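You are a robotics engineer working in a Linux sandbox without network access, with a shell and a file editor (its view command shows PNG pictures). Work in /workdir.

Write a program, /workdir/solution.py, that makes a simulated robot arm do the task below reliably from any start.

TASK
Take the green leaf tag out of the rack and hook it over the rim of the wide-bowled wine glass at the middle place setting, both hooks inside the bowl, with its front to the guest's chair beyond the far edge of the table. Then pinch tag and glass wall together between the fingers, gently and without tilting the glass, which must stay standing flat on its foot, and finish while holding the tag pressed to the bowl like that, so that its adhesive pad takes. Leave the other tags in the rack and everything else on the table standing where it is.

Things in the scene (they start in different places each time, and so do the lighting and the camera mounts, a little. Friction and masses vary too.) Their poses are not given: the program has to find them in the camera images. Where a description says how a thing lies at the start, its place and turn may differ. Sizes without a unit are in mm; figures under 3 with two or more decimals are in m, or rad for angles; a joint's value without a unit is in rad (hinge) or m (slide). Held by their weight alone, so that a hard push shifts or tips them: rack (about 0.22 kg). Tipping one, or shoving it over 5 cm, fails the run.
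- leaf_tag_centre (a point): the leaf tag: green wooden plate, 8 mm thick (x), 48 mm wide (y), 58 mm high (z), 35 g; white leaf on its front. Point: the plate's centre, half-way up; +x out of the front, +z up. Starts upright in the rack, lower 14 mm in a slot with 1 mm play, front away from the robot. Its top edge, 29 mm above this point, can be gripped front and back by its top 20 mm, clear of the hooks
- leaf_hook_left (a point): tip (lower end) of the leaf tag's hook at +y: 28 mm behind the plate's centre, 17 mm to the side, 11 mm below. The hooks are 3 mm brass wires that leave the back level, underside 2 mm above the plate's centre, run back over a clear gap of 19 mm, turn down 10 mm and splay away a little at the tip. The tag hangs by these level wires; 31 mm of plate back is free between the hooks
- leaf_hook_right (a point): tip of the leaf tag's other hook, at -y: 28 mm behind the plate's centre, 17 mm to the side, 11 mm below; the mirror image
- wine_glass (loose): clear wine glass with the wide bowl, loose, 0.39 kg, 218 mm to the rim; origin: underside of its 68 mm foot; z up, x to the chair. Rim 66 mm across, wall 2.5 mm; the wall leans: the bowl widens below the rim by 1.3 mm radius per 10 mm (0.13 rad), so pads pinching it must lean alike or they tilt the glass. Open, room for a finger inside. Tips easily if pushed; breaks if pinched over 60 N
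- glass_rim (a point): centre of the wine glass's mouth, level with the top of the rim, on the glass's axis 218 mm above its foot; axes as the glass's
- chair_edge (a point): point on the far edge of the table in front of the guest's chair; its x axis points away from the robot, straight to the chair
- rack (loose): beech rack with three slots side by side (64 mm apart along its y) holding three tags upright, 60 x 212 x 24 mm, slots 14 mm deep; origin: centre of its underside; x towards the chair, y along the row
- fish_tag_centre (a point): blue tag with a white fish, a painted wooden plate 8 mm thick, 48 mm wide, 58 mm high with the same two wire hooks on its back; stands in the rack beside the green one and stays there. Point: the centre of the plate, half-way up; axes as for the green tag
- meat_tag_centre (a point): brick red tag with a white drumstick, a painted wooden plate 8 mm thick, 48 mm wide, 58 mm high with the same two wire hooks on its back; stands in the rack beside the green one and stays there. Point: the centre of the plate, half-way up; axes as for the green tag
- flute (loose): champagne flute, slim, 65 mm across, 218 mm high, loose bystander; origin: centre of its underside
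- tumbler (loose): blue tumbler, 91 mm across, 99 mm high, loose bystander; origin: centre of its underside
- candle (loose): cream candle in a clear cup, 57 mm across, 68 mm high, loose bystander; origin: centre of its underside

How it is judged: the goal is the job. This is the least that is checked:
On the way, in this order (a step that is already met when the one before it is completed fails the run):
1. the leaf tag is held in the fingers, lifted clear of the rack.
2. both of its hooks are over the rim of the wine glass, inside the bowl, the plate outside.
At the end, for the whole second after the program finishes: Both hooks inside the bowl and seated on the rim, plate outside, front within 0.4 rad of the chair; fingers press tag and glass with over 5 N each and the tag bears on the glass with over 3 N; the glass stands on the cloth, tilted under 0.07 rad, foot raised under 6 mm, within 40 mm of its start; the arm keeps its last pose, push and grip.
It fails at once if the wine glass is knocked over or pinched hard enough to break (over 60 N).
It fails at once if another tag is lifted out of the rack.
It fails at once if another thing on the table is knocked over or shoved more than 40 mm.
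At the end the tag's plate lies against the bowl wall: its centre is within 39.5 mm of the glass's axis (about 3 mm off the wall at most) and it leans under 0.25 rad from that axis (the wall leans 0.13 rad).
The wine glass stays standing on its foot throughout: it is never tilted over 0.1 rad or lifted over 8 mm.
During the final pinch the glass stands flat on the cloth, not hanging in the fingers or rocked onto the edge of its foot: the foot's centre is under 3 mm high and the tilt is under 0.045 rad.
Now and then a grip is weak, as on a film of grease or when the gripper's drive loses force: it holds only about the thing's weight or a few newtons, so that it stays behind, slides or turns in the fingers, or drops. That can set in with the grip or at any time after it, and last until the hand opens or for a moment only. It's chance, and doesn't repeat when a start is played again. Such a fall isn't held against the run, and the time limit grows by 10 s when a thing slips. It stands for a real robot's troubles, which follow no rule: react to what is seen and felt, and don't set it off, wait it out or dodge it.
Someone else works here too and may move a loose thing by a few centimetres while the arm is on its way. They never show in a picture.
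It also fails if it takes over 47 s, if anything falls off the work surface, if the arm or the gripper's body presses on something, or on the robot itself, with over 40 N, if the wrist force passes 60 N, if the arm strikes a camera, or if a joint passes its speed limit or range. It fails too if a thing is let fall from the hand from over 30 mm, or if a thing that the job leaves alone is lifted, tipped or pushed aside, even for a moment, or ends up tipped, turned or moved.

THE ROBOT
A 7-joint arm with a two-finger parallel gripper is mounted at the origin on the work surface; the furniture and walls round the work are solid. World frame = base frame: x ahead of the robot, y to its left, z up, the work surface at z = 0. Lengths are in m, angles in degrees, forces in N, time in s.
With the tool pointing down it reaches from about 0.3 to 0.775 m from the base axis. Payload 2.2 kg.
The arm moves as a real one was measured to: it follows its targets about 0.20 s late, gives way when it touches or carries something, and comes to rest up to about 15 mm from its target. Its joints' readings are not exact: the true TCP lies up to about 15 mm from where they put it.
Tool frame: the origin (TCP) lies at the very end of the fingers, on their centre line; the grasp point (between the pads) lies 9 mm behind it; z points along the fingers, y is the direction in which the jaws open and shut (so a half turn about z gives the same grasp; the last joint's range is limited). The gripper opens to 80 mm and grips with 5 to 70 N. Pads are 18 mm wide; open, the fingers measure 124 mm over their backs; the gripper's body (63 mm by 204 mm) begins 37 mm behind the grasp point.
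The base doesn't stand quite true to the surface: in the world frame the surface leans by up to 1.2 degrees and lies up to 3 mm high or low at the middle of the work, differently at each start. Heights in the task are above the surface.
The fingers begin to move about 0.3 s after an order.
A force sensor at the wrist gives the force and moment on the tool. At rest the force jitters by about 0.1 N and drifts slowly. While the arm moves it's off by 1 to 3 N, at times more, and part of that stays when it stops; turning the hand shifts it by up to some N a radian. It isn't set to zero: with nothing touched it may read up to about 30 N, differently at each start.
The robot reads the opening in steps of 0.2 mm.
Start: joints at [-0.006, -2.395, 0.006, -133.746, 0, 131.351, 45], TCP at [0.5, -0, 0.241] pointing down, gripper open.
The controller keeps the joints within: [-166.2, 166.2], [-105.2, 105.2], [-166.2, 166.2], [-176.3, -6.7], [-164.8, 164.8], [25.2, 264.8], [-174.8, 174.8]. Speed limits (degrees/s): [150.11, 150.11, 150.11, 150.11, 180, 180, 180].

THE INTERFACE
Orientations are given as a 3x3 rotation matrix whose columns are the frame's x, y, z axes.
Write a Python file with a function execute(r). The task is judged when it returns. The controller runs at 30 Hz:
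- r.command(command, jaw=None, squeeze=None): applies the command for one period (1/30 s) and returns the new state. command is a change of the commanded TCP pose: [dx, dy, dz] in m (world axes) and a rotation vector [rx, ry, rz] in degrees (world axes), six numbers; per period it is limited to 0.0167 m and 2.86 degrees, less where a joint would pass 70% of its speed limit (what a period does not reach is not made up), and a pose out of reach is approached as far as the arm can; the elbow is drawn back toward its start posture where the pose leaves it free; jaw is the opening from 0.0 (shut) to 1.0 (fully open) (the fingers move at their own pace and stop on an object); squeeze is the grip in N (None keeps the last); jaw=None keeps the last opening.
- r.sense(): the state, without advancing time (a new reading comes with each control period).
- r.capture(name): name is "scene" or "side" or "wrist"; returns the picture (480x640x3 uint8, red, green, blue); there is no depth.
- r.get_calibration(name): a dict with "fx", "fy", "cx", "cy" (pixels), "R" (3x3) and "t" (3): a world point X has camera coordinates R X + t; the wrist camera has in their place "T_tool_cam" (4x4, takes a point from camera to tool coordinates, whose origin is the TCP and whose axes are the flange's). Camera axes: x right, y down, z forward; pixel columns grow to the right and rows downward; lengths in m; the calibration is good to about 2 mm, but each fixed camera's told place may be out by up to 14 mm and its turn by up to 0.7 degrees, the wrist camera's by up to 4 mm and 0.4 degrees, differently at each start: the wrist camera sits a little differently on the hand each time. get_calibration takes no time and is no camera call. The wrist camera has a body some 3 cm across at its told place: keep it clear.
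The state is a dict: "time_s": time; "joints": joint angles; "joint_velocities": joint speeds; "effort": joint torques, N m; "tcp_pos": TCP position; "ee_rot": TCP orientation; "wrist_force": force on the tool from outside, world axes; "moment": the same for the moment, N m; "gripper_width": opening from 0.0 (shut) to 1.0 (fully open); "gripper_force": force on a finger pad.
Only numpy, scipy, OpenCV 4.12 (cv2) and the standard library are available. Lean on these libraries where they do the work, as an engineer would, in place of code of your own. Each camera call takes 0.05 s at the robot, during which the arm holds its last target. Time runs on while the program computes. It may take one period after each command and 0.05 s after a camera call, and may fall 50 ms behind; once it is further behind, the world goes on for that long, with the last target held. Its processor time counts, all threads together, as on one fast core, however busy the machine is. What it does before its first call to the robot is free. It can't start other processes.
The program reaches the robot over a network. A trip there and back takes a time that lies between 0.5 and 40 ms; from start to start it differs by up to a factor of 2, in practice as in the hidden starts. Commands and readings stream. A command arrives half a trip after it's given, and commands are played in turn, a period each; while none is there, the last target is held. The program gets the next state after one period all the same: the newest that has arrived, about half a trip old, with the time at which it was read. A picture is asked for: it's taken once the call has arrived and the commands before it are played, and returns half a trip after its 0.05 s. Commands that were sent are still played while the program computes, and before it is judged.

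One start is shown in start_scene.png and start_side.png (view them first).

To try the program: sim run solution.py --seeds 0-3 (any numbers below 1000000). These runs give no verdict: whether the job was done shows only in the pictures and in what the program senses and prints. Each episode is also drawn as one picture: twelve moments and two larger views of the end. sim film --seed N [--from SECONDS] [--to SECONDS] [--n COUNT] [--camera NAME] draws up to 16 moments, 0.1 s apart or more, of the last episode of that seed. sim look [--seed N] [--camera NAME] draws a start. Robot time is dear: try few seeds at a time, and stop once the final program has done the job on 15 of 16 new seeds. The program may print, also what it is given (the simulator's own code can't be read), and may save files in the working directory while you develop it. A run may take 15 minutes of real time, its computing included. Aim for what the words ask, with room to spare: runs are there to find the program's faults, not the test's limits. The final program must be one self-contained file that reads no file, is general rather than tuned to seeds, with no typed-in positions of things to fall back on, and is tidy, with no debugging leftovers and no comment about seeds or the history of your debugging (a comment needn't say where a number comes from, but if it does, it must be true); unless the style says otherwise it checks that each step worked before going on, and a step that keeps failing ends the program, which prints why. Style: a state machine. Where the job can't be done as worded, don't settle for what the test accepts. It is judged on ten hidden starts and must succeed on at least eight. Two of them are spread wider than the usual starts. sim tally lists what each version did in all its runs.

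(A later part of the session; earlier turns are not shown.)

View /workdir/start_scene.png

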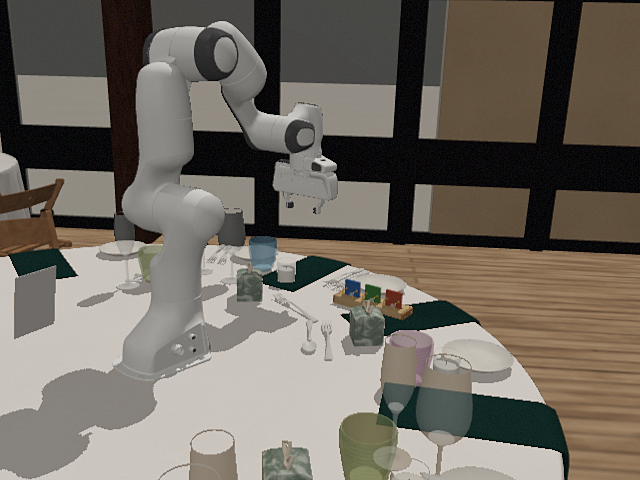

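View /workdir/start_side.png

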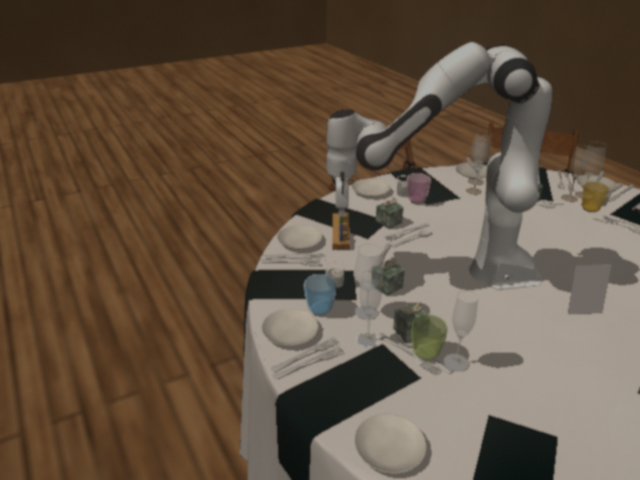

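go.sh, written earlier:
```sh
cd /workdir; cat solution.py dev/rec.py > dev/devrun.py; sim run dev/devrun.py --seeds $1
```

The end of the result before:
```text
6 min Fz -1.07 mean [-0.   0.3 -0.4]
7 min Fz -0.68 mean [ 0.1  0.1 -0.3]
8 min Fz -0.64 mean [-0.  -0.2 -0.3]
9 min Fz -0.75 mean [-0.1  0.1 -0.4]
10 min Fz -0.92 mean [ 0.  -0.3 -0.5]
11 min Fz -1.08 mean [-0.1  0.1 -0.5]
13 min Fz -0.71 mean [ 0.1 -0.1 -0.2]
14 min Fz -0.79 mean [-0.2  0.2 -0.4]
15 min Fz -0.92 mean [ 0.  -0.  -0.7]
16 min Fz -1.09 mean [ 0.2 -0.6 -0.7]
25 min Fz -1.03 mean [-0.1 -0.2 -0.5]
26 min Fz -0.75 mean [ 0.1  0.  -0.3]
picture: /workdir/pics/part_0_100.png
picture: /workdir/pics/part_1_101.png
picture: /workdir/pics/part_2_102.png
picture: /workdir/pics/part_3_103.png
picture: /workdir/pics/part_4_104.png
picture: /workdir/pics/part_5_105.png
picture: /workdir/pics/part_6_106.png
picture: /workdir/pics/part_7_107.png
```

```bash
cd /workdir && cat solution.py && sim tally
```

```bash
cd /workdir && ls pics | tail -30; cat dev/go.sh
```

```text
"""Hang the green leaf tag on the wine glass and press it to the bowl.

A state machine (Job) drives a friction-compensated arm (Arm). All poses come from
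the wrist camera, whose mount is first refined on the finger pads, and each one is
measured again from close by just before it is used. Units: m, rad, N, s.
"""
import itertools
from collections import Counter, namedtuple
from functools import cached_property

import cv2
import numpy as np
from scipy.optimize import least_squares
from scipy.spatial.transform import Rotation

cv2.setNumThreads(1)

DT = 1 / 30
MM = 1e-3
X, Y, Z = np.eye(3)

# Tag frame: x out of the front, z up, origin at the centre of the plate.
TAG_HALF = np.array([4, 24, 29]) * MM
TAG_ROUNDING = 3 * MM
TAG_SLOT_DEPTH = 14 * MM
TAG_HEIGHT_IN_RACK = 39 * MM
HOOK_SIDE = 17 * MM
HOOK_UNDERSIDE = 2 * MM
HOOK_TIPS = np.array([[-28, 17, -11], [-28, -17, -11]]) * MM

RIM_HEIGHT = 218 * MM
RIM_RADIUS = 33 * MM
WALL = 2.5 * MM
WALL_LEAN = 0.13
LIP_RADIUS = 32.0 * MM   # middle of the lip as it shows in the pictures

JAW_SPAN = 80 * MM
# Corners of a hull round one finger, in tool axes, with y counted outwards from its gripping face.
FINGER_OUTLINE = np.array([[x, y, z] for x in (-9, 9) for y, z in ((0, -4), (14, -4), (0, -46), (27, -46))]) * MM

Pose = namedtuple("Pose", "p R")


def rotation(vector):
    return Rotation.from_rotvec(vector).as_matrix()


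def rotvec(matrix):
    return Rotation.from_matrix(matrix).as_rotvec()


def compose(a, b):
    return Pose(a.p + a.R @ b.p, a.R @ b.R)


def inverse(a):
    return Pose(-a.R.T @ a.p, a.R.T)


def shifted(pose, offset):
    """The pose moved by an offset given in its own axes."""
    return Pose(pose.p + pose.R @ offset, pose.R)


def nudged(pose, change):
    """The pose moved and turned by a 6-vector given in its own axes."""
    return compose(pose, Pose(change[:3], rotation(change[3:])))


def difference(a, b):
    """The 6-vector, in world axes, that takes pose b to pose a."""
    return np.r_[a.p - b.p, rotvec(a.R @ b.R.T)]


# ------------------------------------------------------------------ pictures

class View:
    """A picture together with the camera that took it."""

    def __init__(self, image, calibration, tool, mount, opening):
        self.image = image
        self.tool = tool
        self.opening = opening
        self.camera = compose(tool, mount)
        self.K = np.array([[calibration["fx"], 0, calibration["cx"]],
                           [0, calibration["fy"], calibration["cy"]], [0, 0, 1]])

    def project(self, points, camera=None):
        camera = camera or self.camera
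        h = (points - camera.p) @ camera.R @ self.K.T
        return h[..., :2] / np.maximum(h[..., 2:], 1e-3)

    @cached_property
    def greenness(self):
        """How far green exceeds the other colours, and its share of the green, after white balance."""
        pixels = self.image[::8, ::8].reshape(-1, 3).astype(np.float32)
        pale = pixels[(pixels.min(1) > 0.7 * pixels.max(1)) & (pixels.min(1) > 90) & (pixels.max(1) < 250)]
        white = np.median(pale / pale[:, 1:2], axis=0) if len(pale) else np.float32(1)
        red, green, blue = cv2.split(cv2.GaussianBlur(self.image.astype(np.float32), (0, 0), 1.0) / white)
        # The napkins are bluish green; glare off the rack tints the tag the other way.
        excess = green - (red + blue) / 2 - np.maximum(0.7 * (blue - red), 0.35 * (red - blue))
        return excess, excess / (green + 1e-3)

    @cached_property
    def tag_core(self):
        excess, purity = self.greenness
        return (excess > 12) & (purity > 0.31)

    @cached_property
    def clear(self):
        """Mask of the pixels that neither the fingers nor the tag cover."""
        covered = cv2.morphologyEx(self.tag_core.astype(np.uint8), cv2.MORPH_OPEN, np.ones((3, 3), np.uint8))
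        corners = FINGER_OUTLINE + Y * self.opening / 2
        for side in (-1, 1):
            pixels = self.project(self.tool.p + (corners * [1, side, 1]) @ self.tool.R.T)
            cv2.fillConvexPoly(covered, cv2.convexHull(pixels.astype(np.int32)), 1)
        return 1 - cv2.dilate(covered, np.ones((13, 13), np.uint8))

    def on_level(self, pixels, height):
        """Where the rays through the pixels meet a level plane."""
        rays = np.insert(pixels, 2, 1, axis=-1) @ np.linalg.inv(self.K).T @ self.camera.R.T
        return self.camera.p + rays * (height - self.camera.p[2]) / rays[..., 2:]


def sample(image, pixels):
    return cv2.remap(image, pixels.astype(np.float32), None, cv2.INTER_LINEAR,
                     borderMode=cv2.BORDER_REPLICATE)


def edge_points(image, points, normals, reach=3.0):
    """Sub-pixel places of the colour steps near the points, and each step's size."""
    steps = np.linspace(-reach, reach, 13)
    profile = sample(image, points[:, None] + steps[:, None] * normals[:, None]).astype(np.float32)
    inner, outer = profile[:, :2].mean(1), profile[:, -2:].mean(1)
    contrast = np.linalg.norm(inner - outer, axis=1) + 1e-6
    inside = np.einsum("nkc,nc->nk", profile - outer[:, None], inner - outer) / contrast[:, None] ** 2
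    offset = (np.clip(inside, 0, 1).mean(1) - 0.5) * len(steps) * (steps[1] - steps[0])
    return points + offset[:, None] * normals, contrast


# Straight edges of a black pad that the wrist camera sees, in tool axes, with y
# counted outwards from the gripping face. Fitted to pictures of the fingers.
PAD_EDGES = np.array([
    [[8.4, 1.0, -4.3], [8.4, 9.0, -4.3]],
    [[8.4, 9.0, -4.3], [8.4, 9.0, -19.0]],
    [[8.4, 7.65, -19.0], [-8.4, 7.65, -19.0]],
    [[-8.4, 7.65, -19.0], [-8.4, 1.0, -19.0]]]) * MM


def pad_outline(view, camera, opening):
    """Pixels along both pads' edges, with their outward normals."""
    along = np.linspace(0.2, 0.8, 7)[:, None]
    points, normals = [], []
    for side in (-1, 1):
        ends = view.project((PAD_EDGES + Y * opening / 2) * [1, side, 1], camera)
        run = ends[:, 1] - ends[:, 0]
        normal = side * run[:, ::-1] * [1, -1] / np.linalg.norm(run, axis=1, keepdims=True)
        points.append((ends[:, :1] + along * run[:, None]).reshape(-1, 2))
        normals.append(np.repeat(normal, len(along), axis=0))
    return np.vstack(points), np.vstack(normals)


def fit_mount(image, calibration, told, opening):
    """The camera's pose on the hand, refined on the pads; None if they are not found."""
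    view = View(image, calibration, Pose(np.zeros(3), np.eye(3)), told, opening)
    log_light = np.log(15 + cv2.GaussianBlur(image.astype(np.float32).mean(2), (0, 0), 0.7))
    shifts = np.array(list(itertools.product(np.arange(-26, 27, 1.5), repeat=2)))
    trials = []
    for depth in np.arange(-7.5, 9, 1.5) * MM:
        camera = shifted(told, depth * Z)
        points, normals = pad_outline(view, camera, opening)
        inner, outer = (sample(log_light, shifts[:, None] + points + k * normals) for k in (-2.5, 2.5))
        score = (np.minimum(outer - inner, 0.4) - 0.3 * inner).mean(1)
        scale = (-camera.p @ camera.R[:, 2]) / calibration["fx"]
        trials.append((score.max(), np.r_[-shifts[score.argmax()] * scale, depth, 0, 0, 0]))
    change = max(trials, key=lambda trial: trial[0])[1]
    spread = np.array([4 * MM] * 3 + [0.003] * 3)
    for reach in (5.0, 3.0, 3.0):
        points, normals = pad_outline(view, nudged(told, change), opening)
        seen, contrast = edge_points(image, points, normals, reach)

        def residuals(c):
            miss = ((pad_outline(view, nudged(told, c), opening)[0] - seen) * normals).sum(1)
            return np.r_[miss * (contrast > 12) / 0.4, c / spread]

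        fit = least_squares(residuals, change, x_scale=spread, loss="soft_l1", max_nfev=8)
        change = fit.x
    agreeing = (np.abs(fit.fun[:-6]) < 2.5) & (contrast > 12)
    return nudged(told, change) if agreeing.mean() > 0.7 else None


# ------------------------------------------------------------------- the tag

def plate_points():
    """Points whose convex hull is the rounded plate."""
    directions = np.array([d for d in itertools.product((0, 0.5, 1), repeat=3) if max(d) == 1])
    corner = TAG_HALF - TAG_ROUNDING + TAG_ROUNDING * directions / np.linalg.norm(directions, axis=1)[:, None]
    return np.vstack([corner * signs for signs in itertools.product((-1, 1), repeat=3)])


Tag = namedtuple("Tag", "pose quality")
PURITIES = (0.22, 0.1, -0.04, 0.33)   # colour thresholds, tried in turn until the outline fits
PLATE = plate_points()
PLATE_ABOVE_SLOT = np.vstack(
    [PLATE[PLATE[:, 2] > 0]]
    + [TAG_HALF * [sx, sy, -1] + TAG_SLOT_DEPTH * Z for sx in (-1, 1) for sy in (-1, 1)])


def green_outlines(view, purity, min_area=60):
    """Sub-pixel convex outlines of the patches of the tag's green, largest first.

    A patch reaches as far as the colour is purer than purity, from a clearly green core.
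    """
    excess, pure = view.greenness
    mask = ((pure > purity) & (excess > 22 * purity)).astype(np.uint8)
    mask = cv2.morphologyEx(mask, cv2.MORPH_OPEN, np.ones((3, 3), np.uint8))
    count, labels = cv2.connectedComponents(mask)
    cores = np.bincount(labels[view.tag_core & (mask > 0)], minlength=count)
    mask = ((cores >= min_area) & (np.bincount(labels.ravel()) < 0.15 * mask.size))[labels].astype(np.uint8)
    contours = cv2.findContours(mask, cv2.RETR_EXTERNAL, cv2.CHAIN_APPROX_NONE)[0]
    outlines = []
    for contour in sorted(contours, key=cv2.contourArea, reverse=True):
        points = contour[:, 0].astype(float)
        run = np.roll(points, -3, axis=0) - np.roll(points, 3, axis=0)
        normals = run[:, ::-1] * [-1, 1] / np.maximum(np.linalg.norm(run, axis=1), 1e-6)[:, None]
        convex = hull_distance(points, points) > -2.5
        points, contrast = edge_points(view.image, points, normals)
        in_frame = np.all((points > 3) & (points < np.array(mask.shape[::-1]) - 4), axis=1)
        points = points[convex & in_frame & (contrast > 12)]
        if len(points) >= 20:
            outlines.append(points[::1 + len(points) // 200])
    return outlines


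def hull_distance(points, cloud):
    """Signed distance in pixels from the points to the convex hull of the cloud."""
    hull = cloud[cv2.convexHull(cloud.astype(np.float32), returnPoints=False)[:, 0]]
    run = np.roll(hull, -1, axis=0) - hull
    normals = run[:, ::-1] * [1, -1] / np.maximum(np.linalg.norm(run, axis=1), 1e-9)[:, None]
    return (points @ normals.T - (hull * normals).sum(1)).max(1)


def fit_tag(view, outline, guess, spread, shape):
    """Fit the plate's silhouette to an outline.

    spread says how far the pose may be from the guess, in the tag's own axes. The quality
    is the share of the outline that fits, or of the silhouette that it spans if that is less.
    """
    def silhouette(change):
        pose = nudged(guess, change * spread)
        return view.project(pose.p + shape @ pose.R.T)

    def residuals(change, tolerance):
        miss = hull_distance(outline, silhouette(change)) / tolerance
        return np.r_[0.5 * np.sign(miss) * np.sqrt(np.log1p(miss ** 2)), change]

    change = np.zeros(6)
    for tolerance in (6.0, 2.0, 0.8):
        change = least_squares(residuals, change, args=(tolerance,), max_nfev=10, ftol=1e-3).x
    cloud = silhouette(change)
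    matched = outline[np.abs(hull_distance(outline, cloud)) < 1.5]
    hull = cv2.convexHull(cloud.astype(np.float32))
    spanned = cv2.contourArea(cv2.convexHull(matched.astype(np.float32))) if len(matched) > 2 else 0
    quality = min(len(matched) / len(outline), spanned / cv2.contourArea(hull))
    return Tag(nudged(guess, change * spread), quality)


def best_of(fits, enough=0.85):
    """The first fit that is good enough, or else the best."""
    best = Tag(None, 0.0)
    for fit in fits:
        best = max(best, fit, key=lambda tag: tag.quality)
        if best.quality > enough:
            break
    return best


def find_tag_near(view, guess, spread, shape=PLATE, margin=25):
    """The tag, looked for within a margin of pixels of its silhouette at the guess."""
    cloud = view.project(guess.p + shape @ guess.R.T)

    def fits():
        for purity in PURITIES:
            near = [o for o in green_outlines(view, purity) if np.median(hull_distance(o, cloud)) < margin]
            if near:
                yield fit_tag(view, np.vstack(near), guess, spread, shape)

    return best_of(fits())


def find_standing_tag(view, heading=np.eye(3)):
    """The tag standing in the rack, looked for in the whole picture."""
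    spread = np.array([0.03, 0.03, 0.01, 0.015, 0.03, 0.4])

    def fits():
        for purity in PURITIES:
            for outline in green_outlines(view, purity)[:2]:
                middle = view.on_level((outline.min(0) + outline.max(0)) / 2, TAG_HEIGHT_IN_RACK + 7 * MM)
                guess = Pose(np.r_[middle[:2], TAG_HEIGHT_IN_RACK], heading)
                yield fit_tag(view, outline, guess, spread, PLATE_ABOVE_SLOT)

    return best_of(fits())


# ----------------------------------------------------------------- the glass

Rim = namedtuple("Rim", "centre quality")
RIM_TRACKED = 0.3   # least quality of a fit that starts from a known place


def rim_candidates(view, around, span, count):
    """Centres of the best rim-sized circles within span of a point at about rim height."""
    half = int(span / MM) + 40
    corner = around - [half * MM, half * MM, 0]
    to_image = view.K @ view.camera.R.T @ np.c_[X * MM, Y * MM, corner - view.camera.p]
    blur = 0.45 * MM * view.K[0, 0] / np.linalg.norm(around - view.camera.p)
    light = cv2.GaussianBlur(np.sqrt(view.image.astype(np.float32).mean(2) + 10), (0, 0), blur)
    level = cv2.warpPerspective(light, to_image, (2 * half, 2 * half),
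                                flags=cv2.WARP_INVERSE_MAP | cv2.INTER_LINEAR)
    gx, gy = cv2.Sobel(level, -1, 1, 0) / 8, cv2.Sobel(level, -1, 0, 1) / 8
    xx, yy, xy = (cv2.GaussianBlur(g, (0, 0), 0.9) for g in (gx * gx, gy * gy, gx * gy))
    # Edge direction as a doubled angle, saturated so that faint edges count fully.
    power = xx + yy + 0.04 ** 2
    cos2, sin2 = (xx - yy) / power, 2 * xy / power
    clarity = np.hypot(cos2, sin2) + 1e-6
    radii = np.arange(29.0, 36.6, 1.0)
    size = 2 * half - 80
    scores = np.zeros((len(radii), size, size), np.float32)
    for angle in np.linspace(0, np.pi, 32, endpoint=False):
        c, s = float(np.cos(2 * angle)), float(np.sin(2 * angle))
        aligned = np.maximum(cos2 * c + sin2 * s - 0.85 * clarity, 0)
        for score, radius in zip(scores, radii):
            for side in (-radius, radius):
                column, row = 40 + round(side * np.cos(angle)), 40 + round(side * np.sin(angle))
                score += aligned[row:row + size, column:column + size]
    best = scores.max(0)
    centres = []
    for _ in range(count):
        row, column = np.unravel_index(best.argmax(), best.shape)
        point = corner + np.array([column + 40, row + 40, 0]) * MM
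        scale = LIP_RADIUS / (radii[scores[:, row, column].argmax()] * MM)
< truncated lines 342-701 >
..., 0.013 * turn, slide, turn, 0, 0])) for slide, turn in slips)
        tag = best_of((find_tag_near(view, guess, spread, margin=12) for guess in guesses), enough=0.8)
        return compose(inverse(view.tool), tag.pose) if tag.quality > 0.55 else None

    def track_rim(self, view):
        """Refine the rim from close by; False if it is not where it was."""
        rim = fit_rim(view, self.rim, height_known=True)
        if rim.quality < RIM_TRACKED or np.linalg.norm(rim.centre - self.rim) > 5.5 * MM:
            return False
        self.rim = rim.centre
        return True

    def look_from(self, pose):
        self.travel(pose)
        self.arm.settle(4 * MM, 0.5)
        return self.look()

    def find_hanging_tag(self, view):
        """The tag's pose if it hangs by both hooks on the rim, else None."""
        spread = np.array([3 * MM, 3 * MM, 1.5 * MM, 0.03, 0.1, 0.08])
        guesses = (nudged(hanging_pose(self.rim), np.array([gap, 0, -0.6 * gap, 0, gap / TAG_HALF[2], 0]))
                   for gap in (3 * MM, 9 * MM, 0))
        tag = best_of((find_tag_near(view, guess, spread) for guess in guesses), enough=0.85)
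        if tag.quality < 0.55:
            return None
        hooks = tag.pose.p + HOOK_TIPS @ tag.pose.R.T - self.rim
        inside = np.all(np.hypot(hooks[:, 0], hooks[:, 1]) < RIM_RADIUS) and np.all(hooks[:, 2] < -4 * MM)
        centre = tag.pose.p - self.rim
        outside = np.hypot(centre[0], centre[1]) > RIM_RADIUS and -12 * MM < centre[2] < 5 * MM
        return tag.pose if inside and outside else None

    def pinch_pose(self, depth):
        """The hand leaning with the wall, its fingertips a depth below the rim."""
        return compose(wall_frame(self.rim, self.bearing), Pose(np.array([PINCH_MIDDLE, 0, -depth]), ACROSS_PLATE))

    # ---- states

    def calibrate(self):
        mount = fit_mount(self.robot.capture("wrist"), self.calibration, self.mount, self.arm.opening)
        if mount is None:
            self.arm.move(shifted(self.arm.reference, -0.04 * Z), 0.5)
            return self.retry("the finger pads are not seen", self.calibrate)
        self.mount = mount
        return self.find_glass

    def find_glass(self):
        first = view = self.look_from(Pose(GLASS_LOOKOUTS[0], OVERLOOK))
        for point in GLASS_LOOKOUTS[1:]:
            earlier, view = view, self.look_from(Pose(point, OVERLOOK))
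            below = np.r_[(earlier.tool.p + view.tool.p)[:2] / 2 - [0.02, 0], RIM_HEIGHT]
            self.rim = rim_in_both((view, earlier), below, 0.18)
            if self.rim is not None:
                tag = find_standing_tag(first)
                self.tag = tag.pose
                return self.inspect_tag if tag.quality > 0.7 else self.find_tag
        raise GiveUp("the wine glass is not found")

    def find_tag(self):
        self.arm.set_jaws(JAW_SPAN)
        views = (self.look_from(Pose(point, OVERLOOK)) for point in TAG_LOOKOUTS)
        tag = best_of(map(find_standing_tag, views), enough=0.45)
        if tag.quality < 0.25:
            raise GiveUp("the green tag is not found")
        self.tag = tag.pose
        return self.inspect_tag

    def inspect_tag(self):
        """Measure the tag from in front of it, with the hand already turned for the grasp."""
        upright = yaw_only(self.tag)
        goal = compose(shifted(upright, np.array([65, 0, 68]) * MM), GRASP)
        self.arm.set_jaws(READY_OPENING)
        if np.linalg.norm(goal.p - self.arm.reference.p) < 0.13:
            self.arm.move(goal, 1.0, rise=(0, 0.6), cross=(0.2, 1))
        else:
            self.travel(goal)
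        self.arm.settle(2 * MM, 0.6)
        tag = find_standing_tag(self.look(), upright.R)
        if tag.quality < 0.3:
            return self.retry("the tag is out of sight", self.find_tag)
        self.tag = tag.pose
        if tag.quality < 0.5 or np.linalg.norm((tag.pose.p - upright.p)[:2]) > 0.04:
            return self.retry("the tag needs a better view", self.inspect_tag)
        return self.grasp

    def grasp(self):
        self.arm.move(compose(shifted(self.tag, 32 * MM * Z), GRASP), 0.8)
        self.arm.settle(1.5 * MM, 0.6)
        spread = np.array([3 * MM, 1.5 * MM, 1 * MM, 0.005, 0.01, 0.05])
        tag = find_tag_near(self.look(), self.tag, spread, PLATE_ABOVE_SLOT)
        if tag.quality < 0.45 or np.linalg.norm(tag.pose.p - self.tag.p) > 8 * MM:
            return self.retry("the tag has moved", self.inspect_tag)
        self.tag = tag.pose
        if not self.arm.move(compose(self.tag, GRASP), 0.8, abort=self.arm.bump_detector()):
            return self.retry("the fingers met something", self.inspect_tag)
        self.arm.settle(0.8 * MM, 0.6)
        self.arm.set_jaws(0, CARRY_SQUEEZE)
        self.arm.wait_for_jaws()
        self.held = inverse(GRASP)
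        held = self.measure_held(self.look())
        if not self.holding() or held is None or np.linalg.norm(held.p - self.held.p) > 8 * MM:
            self.let_go()
            return self.retry("the fingers did not close on the green plate", self.inspect_tag)
        if self.grip_weak():
            self.let_go()
            return self.retry("the grip is weak", self.grasp)
        self.held = held
        return self.lift

    def lift(self):
        """Draw the tag up its slot, and check that it follows before it is out."""
        gripped, up = self.arm.reference, self.tag.R[:, 2]
        self.arm.move(Pose(gripped.p + 10 * MM * up, gripped.R), 0.5)
        self.arm.settle(2 * MM, 0.4)
        held = self.measure_held(self.look())
        slid = held is None or np.linalg.norm(held.p - self.held.p) > 3 * MM
        if slid or self.grip_weak() or not self.holding():
            if self.holding():
                self.arm.move(Pose(gripped.p + 3 * MM * up, gripped.R), 0.4, abort=self.arm.bump_detector())
            self.let_go()
            return self.retry("the grip is weak", self.inspect_tag)
        self.held = held
        self.arm.move(Pose(gripped.p + 24 * MM * up, gripped.R), 0.4)
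        return self.carry

    def carry(self):
        over_glass = self.hand_for(hanging_pose(self.rim, 7 * MM, 66 * MM))
        if not self.travel(over_glass, abort=self.grip_lost):
            return self.retry("the tag fell", self.find_fallen_tag)
        self.arm.settle(2 * MM, 0.6)
        return self.aim

    def aim(self):
        """Above the glass: measure the tag in the hand, and the rim, which may have been moved."""
        view = self.look()
        if self.grip_lost():
            return self.retry("the tag fell", self.find_fallen_tag)
        held = self.measure_held(view)
        if held is None:
            self.arm.move(Pose(self.arm.reference.p + 0.02 * Z, self.arm.reference.R), 0.4)
            self.arm.settle(2 * MM, 0.5)
            return self.retry("the tag is not seen in the hand", self.aim)
        self.held = held
        rim = rim_near(view, self.rim, 22 * MM)
        if rim.quality < 0.5:
            return self.retry("the rim is not where it was", self.refind_glass)
        self.rim = rim.centre
        change = difference(self.hand_for(hanging_pose(self.rim, 7 * MM, 66 * MM)), self.arm.reference)
        if np.linalg.norm(change[:2]) > 15 * MM or np.linalg.norm(change[3:]) > 0.1:
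            return self.retry("the tag is out of line with the rim", self.carry)
        return self.hook

    def refind_glass(self):
        """Look round the glass's last place from two sides."""
        above = self.hand_for(hanging_pose(self.rim, 0, 0.11 + 0.02 * self.failures["refind_glass"]))
        views = [self.look_from(Pose(above.p + side * X, above.R)) for side in (-0.03, 0.03)]
        rim = rim_in_both(views, self.rim, 0.08)
        if rim is None:
            return self.retry("the wine glass is not found", self.refind_glass)
        self.rim = rim
        return self.carry

    def hook(self):
        """Lower the plate outside the wall and the hooks inside it, looking at each stop."""
        for gap, lift, seconds in HOOKING_STOPS:
            bumped = self.arm.bump_detector(5.0)
            arrived = self.arm.move(self.hand_for(hanging_pose(self.rim, gap, lift)), seconds,
                                    cross=(0, 0.8), abort=lambda: self.grip_lost() or bumped())
            if arrived:
                self.arm.settle(1 * MM, 0.5)
            view = self.look()
            if self.grip_lost():
                return self.retry("the tag fell", self.find_fallen_tag)
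            if not (arrived and self.track_rim(view)):
                self.arm.move(self.hand_for(hanging_pose(self.rim, 6 * MM, 66 * MM)), 1.0, cross=(0, 0.5))
                return self.retry("the rim is not where it was", self.refind_glass)
            self.held = self.measure_held(view) or self.held
        return self.release

    def release(self):
        gap, lift, _ = HOOKING_STOPS[-1]
        seated = self.hand_for(hanging_pose(self.rim, gap, lift))
        if np.linalg.norm(seated.p - self.arm.pose.p) > 2 * MM:
            self.arm.move(seated, 0.4)
            self.arm.settle(1 * MM, 0.4)
        # Half-open fingers steady the tag's top; after a slip they must be wide to get round it.
        well_gripped = np.linalg.norm(self.held.p - inverse(GRASP).p) < 8 * MM
        self.bearing = chair_bearing(self.rim)
        self.let_go(READY_OPENING if well_gripped else WIDE_OPENING)
        return self.check_hanging

    def check_hanging(self):
        """With the open fingers either side of the tag's top, see that it hangs on the rim."""
        goal = self.pinch_pose(-14 * MM)
        seconds = 0.7 + max(0, np.linalg.norm(difference(goal, self.arm.reference)[3:]) - 0.25) * 1.5
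        self.arm.move(goal, seconds)
        self.arm.settle(1 * MM, 0.6)
        view = self.look()
        if not self.track_rim(view):
            rim = rim_near(view, self.rim, 20 * MM)
            self.rim = rim.centre if rim.quality > 0.45 else self.rim
            return self.retry("the rim is not where it was", self.check_hanging)
        tag = self.find_hanging_tag(view)
        if tag is None:
            return self.retry("the tag does not hang on the rim", self.find_fallen_tag)
        offset = tag.p - self.rim
        self.bearing = np.clip(np.arctan2(offset[1], offset[0]), -0.33, 0.33)
        return self.pinch

    def pinch(self):
        if not self.arm.move(self.pinch_pose(PINCH_DEPTH), 1.0, abort=self.arm.bump_detector(5.0)):
            return self.retry("the fingers met something", self.check_hanging)
        self.arm.settle(0.8 * MM, 0.6)
        if not self.track_rim(self.look()):
            return self.retry("the rim is not where it was", self.check_hanging)
        self.arm.move(self.pinch_pose(PINCH_DEPTH), 0.2)
        self.arm.settle(0.5 * MM, 0.8)
        self.arm.set_jaws(0, PINCH_SQUEEZE)
        self.arm.wait_for_jaws()
        return self.check_pinch

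    def rim_drawn(self):
        """How far the rim is, sideways, from where it stood; None if it is not seen."""
        rim = fit_rim(self.look(), self.rim, height_known=True)
        return (rim.centre - self.rim) * [1, 1, 0] if rim.quality >= RIM_TRACKED else None

    def check_pinch(self):
        """Bring the rim back over the foot if closing drew it aside, then check the grip."""
        drawn = self.rim_drawn()
        for _ in range(2):
            if drawn is None or np.linalg.norm(drawn) < 1 * MM:
                break
            # Slightly down as well, so that the foot keeps the glass's weight.
            self.arm.move(Pose(self.arm.pose.p - drawn - 0.3 * MM * Z, self.arm.reference.R), 0.3)
            self.arm.settle(0.4 * MM, 0.6)
            self.arm.stay(0.15, servo=False)
            drawn = self.rim_drawn()
        self.arm.stay(0.2, servo=False)
        width, force = self.arm.opening, self.arm.state["gripper_force"]
        summary = f"the pinch is {width / MM:.1f} mm wide at {force:.1f} N, the rim " + (
            "not seen" if drawn is None else f"{np.linalg.norm(drawn) / MM:.1f} mm from where it stood")
        upright = drawn is not None and np.linalg.norm(drawn) < 3 * MM
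        if upright and abs(width - PINCHED_WIDTH) < 1.5 * MM and force > 0.6 * PINCH_SQUEEZE:
            self.report(summary)
            return None
        next_state = self.retry(summary, self.check_hanging)
        self.let_go()
        return next_state

    def find_fallen_tag(self):
        """A fallen tag may have caught on the rim, or have dropped back into its slot."""
        self.let_go(WIDE_OPENING)
        if np.linalg.norm((self.arm.pose.p - self.rim)[:2]) < 0.08:
            self.bearing = chair_bearing(self.rim)
            self.arm.move(self.pinch_pose(-45 * MM), 0.9, rise=(0, 0.7))
            self.arm.settle(1.5 * MM, 0.6)
            view = self.look()
            rim = rim_near(view, self.rim, 22 * MM)
            self.rim = rim.centre
            if rim.quality > 0.4 and self.find_hanging_tag(view):
                return self.check_hanging
        tag = find_standing_tag(self.look_from(Pose(np.r_[self.tag.p[:2] + [0.05, 0], 0.33], OVERLOOK)))
        if tag.quality > 0.7 and np.linalg.norm(tag.pose.p - self.tag.p) < 0.035:
            return self.inspect_tag
        raise GiveUp("the tag is neither on the rim nor in its slot, and cannot be picked up safely")


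def execute(r):
    Job(r).run()
version 1, dev/explore.py: 2 runs, on seeds 0-1; peak wrist force 1 N, highest fall 0 mm, largest shift of a thing to be left alone 0 mm
version 2, dev/servo.py: 1 runs, on seeds 0; peak wrist force 2 N, highest fall 0 mm, largest shift of a thing to be left alone 0 mm
version 3, dev/devrun.py: 1 runs, on seeds 0; peak wrist force 2 N, highest fall 0 mm, largest shift of a thing to be left alone 3 mm
version 4, dev/devrun.py: 4 runs, on seeds 1-4; peak wrist force 2 N, highest fall 0 mm, largest shift of a thing to be left alone 3 mm
version 5, dev/devrun.py: 5 runs, on seeds 5-8,21; peak wrist force 2 N, highest fall 0 mm, largest shift of a thing to be left alone 2 mm
version 6, dev/devrun.py: 7 runs, on seeds 5,9-14; peak wrist force 2 N, highest fall 0 mm, largest shift of a thing to be left alone 5 mm
version 7, dev/devrun.py: 5 runs, on seeds 15-19; peak wrist force 2 N, highest fall 200 mm, largest shift of a thing to be left alone 2 mm
version 8, dev/devrun.py: 1 runs, on seeds 22; peak wrist force 3 N, highest fall 0 mm, largest shift of a thing to be left alone 2 mm
version 9, dev/devrun.py: 1 runs, on seeds 23; peak wrist force 6 N, highest fall 0 mm, largest shift of a thing to be left alone 5 mm
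version 10, dev/devrun.py: 1 runs, on seeds 24; peak wrist force 11 N, highest fall 28 mm, largest shift of a thing to be left alone 4 mm
version 11, dev/devrun.py: 2 runs, on seeds 24-25; peak wrist force 2 N, highest fall 24 mm, largest shift of a thing to be left alone 2 mm
version 12, solution.py as it stands: 8 runs, on seeds 100-107; peak wrist force 2 N, highest fall 0 mm, largest shift of a thing to be left alone 6 mm
```

```text
look_22.png
look_23.png
look_24.png
look_25.png
look_26.png
look_27.png
look_28.png
look_29.png
look_30.png
look_31.png
look_32.png
look_33.png
look_34.png
look_35.png
look_36.png
look_37.png
look_38.png
look_39.png
look_40.png
look_41.png
look_42.png
look_43.png
part_0_100.png
part_1_101.png
part_2_102.png
part_3_103.png
part_4_104.png
part_5_105.png
part_6_106.png
part_7_107.png
cd /workdir; cat solution.py dev/rec.py > dev/devrun.py; sim run dev/devrun.py --seeds $1
```

```bash
cd /workdir && sed -n 340,705p solution.py
```

View /workdir/pics/part_0_100.png

```text
        point = corner + np.array([column + 40, row + 40, 0]) * MM
        scale = LIP_RADIUS / (radii[scores[:, row, column].argmax()] * MM)
        centres.append(view.camera.p + scale * (point - view.camera.p))
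        cv2.circle(best, (int(column), int(row)), 8, -1, -1)
    return centres


def fit_rim(view, guess, height_known=False):
    """Fit a level circle to the band that the glass's lip makes, within 4 mm of the guess.

    The quality is the share of the unhidden circle along which the band is seen.
    """
    step, reach = 0.2 * MM, 4 * MM
    widening, stiffness = (0.5 * MM, 2.5) if height_known else (2.1 * MM, 0.0)
    angles = np.linspace(0, 2 * np.pi, 120, endpoint=False)
    fine = np.add.outer(angles, np.linspace(-0.02, 0.02, 5))
    spokes = np.stack([np.cos(fine), np.sin(fine), 0 * fine], axis=-1)
    basis = np.c_[spokes[:, 2, :2], np.ones(len(angles))]
    offsets = np.arange(-reach - 3 * MM, reach + 3 * MM, step)
    every = np.arange(len(angles))
    light = np.sqrt(view.image.astype(np.float32) + 10)

    def band_response(centre):
        """Response by spoke and offset, each spoke's stretch, and which spokes are in view."""
        ring = centre + LIP_RADIUS * spokes[:, 2]
        sight = ring - view.camera.p
        # Seen at a slant, the round lip covers a wider band of the level plane.
        stretch = np.hypot(1, (sight * spokes[:, 2]).sum(1) / sight[:, 2])
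        radii = LIP_RADIUS + np.outer(stretch, offsets)
        pixels = view.project(centre + spokes[:, :, None] * radii[:, None, :, None])
        polar = sample(light, pixels.reshape(-1, len(offsets), 2)).reshape(len(angles), 5, -1, 3).mean(1)
        band, beside = cv2.blur(polar, (7, 1)), cv2.blur(polar, (5, 1))
        inward, outward = band - np.roll(beside, 6, axis=1), band - np.roll(beside, -6, axis=1)
        a, b = np.linalg.norm(inward, axis=2), np.linalg.norm(outward, axis=2)
        ridge = np.maximum((inward * outward).sum(2), 0) / (np.maximum(a, b) + 1e-6)
        # Where the wall shows just outside the lip, the band is a step and not a ridge.
        response = 0.5 * a + ridge
        clear = cv2.remap(view.clear, view.project(ring)[None].astype(np.float32), None, cv2.INTER_NEAREST)
        return response, stretch, clear[0] > 0

    def trust(response):
        """Saturating weight of a response, so far as it is the strongest around."""
        strongest = cv2.dilate(response, np.ones((1, 17), np.uint8))
        return response ** 2 / (strongest ** 2 + 0.15 ** 2)

    def moved(centre, dx, dy, dr):
        """The centre of the true-sized circle that looks like a shifted, widened one."""
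        return view.camera.p + (centre + [dx, dy, 0] - view.camera.p) * LIP_RADIUS / (LIP_RADIUS + dr)

    response, stretch, visible = band_response(guess)
    if visible.mean() < 0.3:
        return Rim(guess, 0.0)
    grid = np.arange(-reach, reach + step, 2 * step)
    trials = np.array(list(itertools.product(grid, grid, grid[np.abs(grid) < widening])))
    bins = np.rint((trials @ basis.T / stretch - offsets[0]) / step).astype(int)
    votes = trust(response)[every, np.clip(bins, 0, len(offsets) - 1)] @ visible
    centre = moved(guess, *trials[votes.argmax()])
    window = np.flatnonzero(np.abs(offsets) < 0.9 * MM)
    for _ in range(3):
        response, stretch, visible = band_response(centre)
        peak = window[response[:, window].argmax(1)]
        miss, weight = offsets[peak] * stretch, trust(response)[every, peak] * visible
        widened = LIP_RADIUS * ((guess[2] - view.camera.p[2]) / (centre[2] - view.camera.p[2]) - 1)
        change = np.zeros(3)
        for _ in range(4):
            w = np.sqrt(weight / (1 + ((miss - basis @ change) / (0.35 * MM)) ** 2))
            change = np.linalg.lstsq(np.vstack([basis * w[:, None], stiffness * Z]),
                                     np.r_[miss * w, -stiffness * widened], rcond=None)[0]
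        centre = moved(centre, *change)
    on_circle = (np.abs(miss - basis @ change) < 0.45 * MM * stretch) & (weight > 0.4)
    return Rim(centre, on_circle.sum() / visible.sum())


def rim_near(view, guess, span):
    """The best rim within span of the guess, at about its height."""
    rims = [fit_rim(view, centre) for centre in [guess] + rim_candidates(view, guess, span, 2)]
    rims = [r for r in rims if np.linalg.norm((r.centre - guess) * [1, 1, 0.7]) < span]
    return max(rims, key=lambda r: r.quality, default=Rim(guess, 0.0))


def rim_in_both(views, around, span):
    """The centre of the rim-sized circle that is in the same place in two views, or None.

    Plates and tumblers can look as large as the rim, but their seeming place shifts.
    """
    best = Rim(None, 1.0)
    for view, other in (views, views[::-1]):
        for centre in rim_candidates(view, around, span, 6):
            rim = fit_rim(view, centre)
            if rim.quality > 0.5 and abs(rim.centre[2] - around[2]) < 22 * MM:
                twin = rim_near(other, rim.centre, 10 * MM)
                if twin.quality > 0.4 and rim.quality + twin.quality > best.quality:
                    # From afar the height is rough, and too high is the safe side.
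                    middle = np.maximum((rim.centre + twin.centre) / 2, [-np.inf, -np.inf, around[2]])
                    best = Rim(middle, rim.quality + twin.quality)
        if best.quality > 1.35:
            break
    return best.centre


# ------------------------------------------------------------------- the arm

class Arm:
    """Follows reference poses closely by offsetting the commands for joint friction."""

    # Modified DH parameters (a, d, alpha) of the seven joints.
    LINKS = [(0, 0.333, 0), (0, 0, -np.pi / 2), (0, 0.316, np.pi / 2), (0.0825, 0, np.pi / 2),
             (-0.0825, 0.384, -np.pi / 2), (0, 0, np.pi / 2), (0.088, 0, np.pi / 2)]
    FLANGE_TO_TCP = 0.1126
    # Impedance and sag, fitted to recorded moves of this arm.
    JOINT_STIFFNESS = np.diag([27, 32, 45, 30, 44, 29, 8.5])
    JOINT_DAMPING = np.diag([4.5, 7.5, 5.2, 6.7, 3.6, 2.9, 1.1])
    FLANGE_STIFFNESS = np.diag([410] * 3 + [16] * 3)
    FLANGE_DAMPING = np.diag([31] * 3 + [1.8] * 3)
    SAG_FORCE = 2.0
    # Torque added against friction; little on joints 1 and 3, which the elbow's drift keeps sliding.
    FRICTION_PUSH = np.array([0.22, 1.05, 0.25, 1.0, 1.2, 0.74, 0.42])

    def __init__(self, robot):
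        self.robot = robot
        self.state = robot.sense()
        self.reference = self.commanded = self.expected = self.pose
        self.delayed = [self.pose] * 3
        self.push = np.zeros(7)
        self.trim = np.zeros(7)
        self.grip = {}

    @property
    def pose(self):
        return Pose(np.array(self.state["tcp_pos"]), np.array(self.state["ee_rot"]))

    @property
    def opening(self):
        return self.state["gripper_width"] * JAW_SPAN

    def jacobian(self, point):
        frame, columns = np.eye(4), []
        for (a, d, alpha), angle in zip(self.LINKS, np.radians(self.state["joints"])):
            c, s, ca, sa = np.cos(angle), np.sin(angle), np.cos(alpha), np.sin(alpha)
            frame = frame @ [[c, -s, 0, a], [s * ca, c * ca, -sa, -sa * d],
                             [s * sa, c * sa, ca, ca * d], [0, 0, 0, 1]]
            columns.append(frame[:3, 2:].T)
        axes, origins = np.array(columns).transpose(1, 0, 2)
        return np.hstack([np.cross(axes, point - origins), axes]).T

    def step(self, reference, servo=True):
        """Follow the reference for one period; without servo, let friction hold the arm."""
        pose = self.pose
        at_tcp = self.jacobian(pose.p)
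        at_flange = self.jacobian(pose.p - self.FLANGE_TO_TCP * pose.R[:, 2])
        to_joints = np.linalg.pinv(at_tcp)
        self.delayed.append(reference)
        catch_up = 0.29 * difference(self.delayed.pop(0), self.expected)
        self.expected = Pose(self.expected.p + catch_up[:3], rotation(catch_up[3:]) @ self.expected.R)
        error = to_joints @ difference(self.expected, pose)
        speed = to_joints @ difference(reference, self.reference) / DT
        moving = np.abs(speed).max()
        braking = 0.12 * to_joints @ at_tcp @ np.radians(self.state["joint_velocities"]) * (moving < 1e-6)
        self.push = np.clip(0.18 * self.push + speed / 0.014 + (error - braking) / 0.0017, -1, 1) * servo
        if servo and moving < 0.15:
            self.trim += 1.7 * DT * np.clip(error, -0.004, 0.004)
        stiffness = self.JOINT_STIFFNESS + at_flange.T @ self.FLANGE_STIFFNESS @ at_flange
        damping = self.JOINT_DAMPING + at_flange.T @ self.FLANGE_DAMPING @ at_flange
        torque = self.FRICTION_PUSH * self.push + 0.67 * damping @ speed + self.SAG_FORCE * at_flange[2]
        offset = at_tcp @ (np.linalg.solve(stiffness, torque) + self.trim)
        self.reference = reference
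        self.send(Pose(reference.p + offset[:3], rotation(offset[3:]) @ reference.R))

    def send(self, target):
        change = difference(target, self.commanded)
        change /= max(1, np.linalg.norm(change[:3]) / 0.0165, np.linalg.norm(change[3:]) / 0.049)
        self.commanded = Pose(self.commanded.p + change[:3], rotation(change[3:]) @ self.commanded.R)
        self.state = self.robot.command(np.r_[change[:3], np.degrees(change[3:])], **self.grip)

    def move(self, goal, seconds, rise=(0, 1), cross=(0, 1), abort=None):
        """Move smoothly to the goal; False if abort() stopped it.

        rise and cross are the parts of the time taken by the vertical motion, and by the
        level motion and the turn.
        """
        start = self.reference
        change = difference(goal, start)
        for t in np.linspace(0, 1, round(seconds / DT) + 1)[1:]:
            up, over = (np.interp(t, window, (0, 1)) for window in (rise, cross))
            up, over = (u * u * (3 - 2 * u) for u in (up, over))
            self.step(Pose(start.p + change[:3] * [over, over, up], rotation(change[3:] * over) @ start.R))
            if abort and abort():
                return False
        return True

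    def settle(self, tolerance=1 * MM, timeout=0.8):
        """Servo until the hand rests within the tolerance of the reference."""
        recent = []
        for _ in range(round(timeout / DT)):
            self.step(self.reference)
            recent.append(self.pose.p)
            if (len(recent) > 3 and np.linalg.norm(recent[-1] - recent[-4]) < 0.4 * tolerance
                    and np.linalg.norm(recent[-1] - self.reference.p) < tolerance):
                break

    def stay(self, seconds, servo=True):
        for _ in range(round(seconds / DT)):
            self.step(self.reference, servo)

    def set_jaws(self, opening, squeeze=None):
        self.grip = {"jaw": opening / JAW_SPAN, "squeeze": squeeze}

    def wait_for_jaws(self):
        self.stay(0.3)
        self.stay(0.15, servo=False)
        for _ in range(12):
            before = self.opening
            self.stay(0.1, servo=False)
            if abs(self.opening - before) < 0.3 * MM:
                break

    def bump_detector(self, limit=7.0):
        """A test for a change of the wrist force from what it is now."""
        baseline = np.array(self.state["wrist_force"])
        return lambda: np.linalg.norm(self.state["wrist_force"] - baseline) > limit


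# ------------------------------------------------------------------- the job

DOWN = np.diag([1.0, -1.0, -1.0])
# The hand on an upright tag, in tag axes: jaws front and back, camera on the right.
ACROSS_PLATE = np.c_[-Y, -X, -Z]
# The hand leans to the right while it holds the tag, which keeps the wrist away from
# the tall glasses on the left when it is down at the rack. The fingers cross the top edge
# near its middle, so that straightening the hand later does not drag the tag along the rim.
GRASP = Pose(5 * MM * Y + (TAG_HALF[2] - 16 * MM) * Z, rotation(0.24 * X) @ ACROSS_PLATE)
# Places from which the wrist camera overlooks the table in front of the robot.
OVERLOOK = rotation(-0.1 * Y) @ DOWN
GLASS_LOOKOUTS = np.array([[0.58, 0.08, 0.42], [0.58, 0.19, 0.42], [0.50, 0.30, 0.42], [0.47, 0.40, 0.42],
                           [0.46, 0.22, 0.40], [0.46, 0.10, 0.40], [0.53, -0.02, 0.40], [0.63, 0.06, 0.38],
                           [0.62, 0.20, 0.38], [0.56, 0.33, 0.38]])
TAG_LOOKOUTS = np.array([[0.53, -0.15, 0.36], [0.50, -0.32, 0.32], [0.50, 0.02, 0.32]])
TRAVEL_HEIGHT = RIM_HEIGHT + 85 * MM
READY_OPENING = 28 * MM
WIDE_OPENING = 68 * MM   # clears the top of a tag that has slid out to the end of its hooks
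CARRY_SQUEEZE = 30.0
FULL_SQUEEZE = 70.0
PINCH_SQUEEZE = 13.0
PINCH_DEPTH = 12 * MM
# Plate and wall between the flat pads, and their middle measured from the wall's outside.
PINCHED_WIDTH = 11.4 * MM
PINCH_MIDDLE = 1.3 * MM
# The tag's gap from the wall, its height above its seat, and the time to get there.
HOOKING_STOPS = [(9 * MM, 40 * MM, 0.5), (6 * MM, 17 * MM, 0.6), (0.8 * MM, 1.2 * MM, 0.8)]
MAX_ATTEMPTS = 4


def yaw_only(pose):
    return Pose(pose.p, rotation(np.arctan2(pose.R[1, 0], pose.R[0, 0]) * Z))


def chair_bearing(rim):
    """Where to hang the tag: towards the chair (+x), turned a little if joint 7 would run out."""
    return np.clip(np.arctan2(rim[1], rim[0] + RIM_RADIUS) - 0.58, 0, 0.25)


def wall_frame(rim, bearing):
    """The rim's outer edge at a bearing (0: towards the chair); x out of the wall, z up along it."""
    turn = rotation(bearing * Z)
    return Pose(rim + turn @ (RIM_RADIUS * X), turn @ rotation(-WALL_LEAN * Y))


def hanging_pose(rim, gap=0.0, lift=0.0):
    """The tag on the rim, with its back a gap off the wall and its hooks a lift above their seat."""
    seat_inset = RIM_RADIUS - np.sqrt((RIM_RADIUS - WALL) ** 2 - HOOK_SIDE ** 2)
    seat = seat_inset * np.sin(WALL_LEAN) - HOOK_UNDERSIDE
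    return shifted(wall_frame(rim, chair_bearing(rim)), np.array([TAG_HALF[0] + gap, 0, seat + lift]))


class GiveUp(Exception):
    pass


class Job:
    """The state machine: each state is a method that returns the next one."""

    def __init__(self, robot):
        self.robot = robot
        self.arm = Arm(robot)
        self.calibration = robot.get_calibration("wrist")
        told = np.array(self.calibration["T_tool_cam"])
        self.mount = Pose(told[:3, 3], told[:3, :3])
        self.failures = Counter()
        self.rim = None        # centre of the glass's mouth
        self.tag = None        # the tag's pose when it is out of the hand
        self.held = None       # the tag's pose in the hand
        self.bearing = 0.0     # where on the rim the tag hangs

    def run(self):
        self.state = self.calibrate
        try:
            while self.state:
                self.state = self.state()
            self.report("done: holding the tag pressed to the bowl")
        except GiveUp as reason:
            self.report(f"giving up in {self.state.__name__}: {reason}")

    def report(self, text):
        print(f"{self.arm.state['time_s']:5.1f} s  {text}")

    def retry(self, reason, state):
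        """Count a failure of the present state and go on with the given one."""
        self.failures[self.state.__name__] += 1
        if self.failures[self.state.__name__] >= MAX_ATTEMPTS:
            raise GiveUp(reason)
        self.report(f"{self.state.__name__}: {reason}")
        return state

    # ---- sensing and moving

    def look(self):
        self.arm.stay(DT, servo=False)
        image = self.robot.capture("wrist")
        self.arm.state = self.robot.sense()
        return View(image, self.calibration, self.arm.pose, self.mount, self.arm.opening)

    def travel(self, goal, abort=None):
        """Go to a pose, crossing the table above the glasses."""
        def lifted(pose):
            return Pose(np.r_[pose.p[:2], TRAVEL_HEIGHT], pose.R)

        start, low = self.arm.reference, TRAVEL_HEIGHT - 0.03
        legs = [lifted(start)] if start.p[2] < low else []
        legs += [lifted(goal), goal] if goal.p[2] < low else [goal]
        for leg in legs:
            change = difference(leg, self.arm.reference)
            seconds = 0.45 + max(3.0 * np.linalg.norm(change[:3]), 0.8 * np.linalg.norm(change[3:]))
            if not self.arm.move(leg, seconds, abort=abort):
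                return False
        return True

    def holding(self):
        return abs(self.arm.opening - 2 * TAG_HALF[0]) < 2 * MM

    def grip_weak(self):
        return self.arm.state["gripper_force"] < 0.6 * CARRY_SQUEEZE

    def grip_lost(self):
        """Watch the grip on the tag, and squeeze harder if it weakens."""
        if self.grip_weak():
            self.arm.set_jaws(0, FULL_SQUEEZE)
        return not self.holding()

    def let_go(self, opening=READY_OPENING):
        self.arm.set_jaws(opening, PINCH_SQUEEZE)
        self.arm.wait_for_jaws()

    def hand_for(self, tag):
        """The hand pose that brings the held tag to a pose."""
        return compose(tag, inverse(self.held))

    def measure_held(self, view):
        """The tag's pose in the hand, or None if it is not seen there."""
        spread = np.array([0.2 * MM, 3 * MM, 4 * MM, 0.12, 0.004, 0.004])
        last = compose(view.tool, self.held)
        slips = [(0, 0)] + list(itertools.product((0, -8 * MM), (-0.4, 0.4))) + [(-10 * MM, 0)]
        guesses = (nudged(last, np.array([0, 0.013 * turn, slide, turn, 0, 0])) for slide, turn in slips)
        tag = best_of((find_tag_near(view, guess, spread, margin=12) for guess in guesses), enough=0.8)
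        return compose(inverse(view.tool), tag.pose) if tag.quality > 0.55 else None

    def track_rim(self, view):
```

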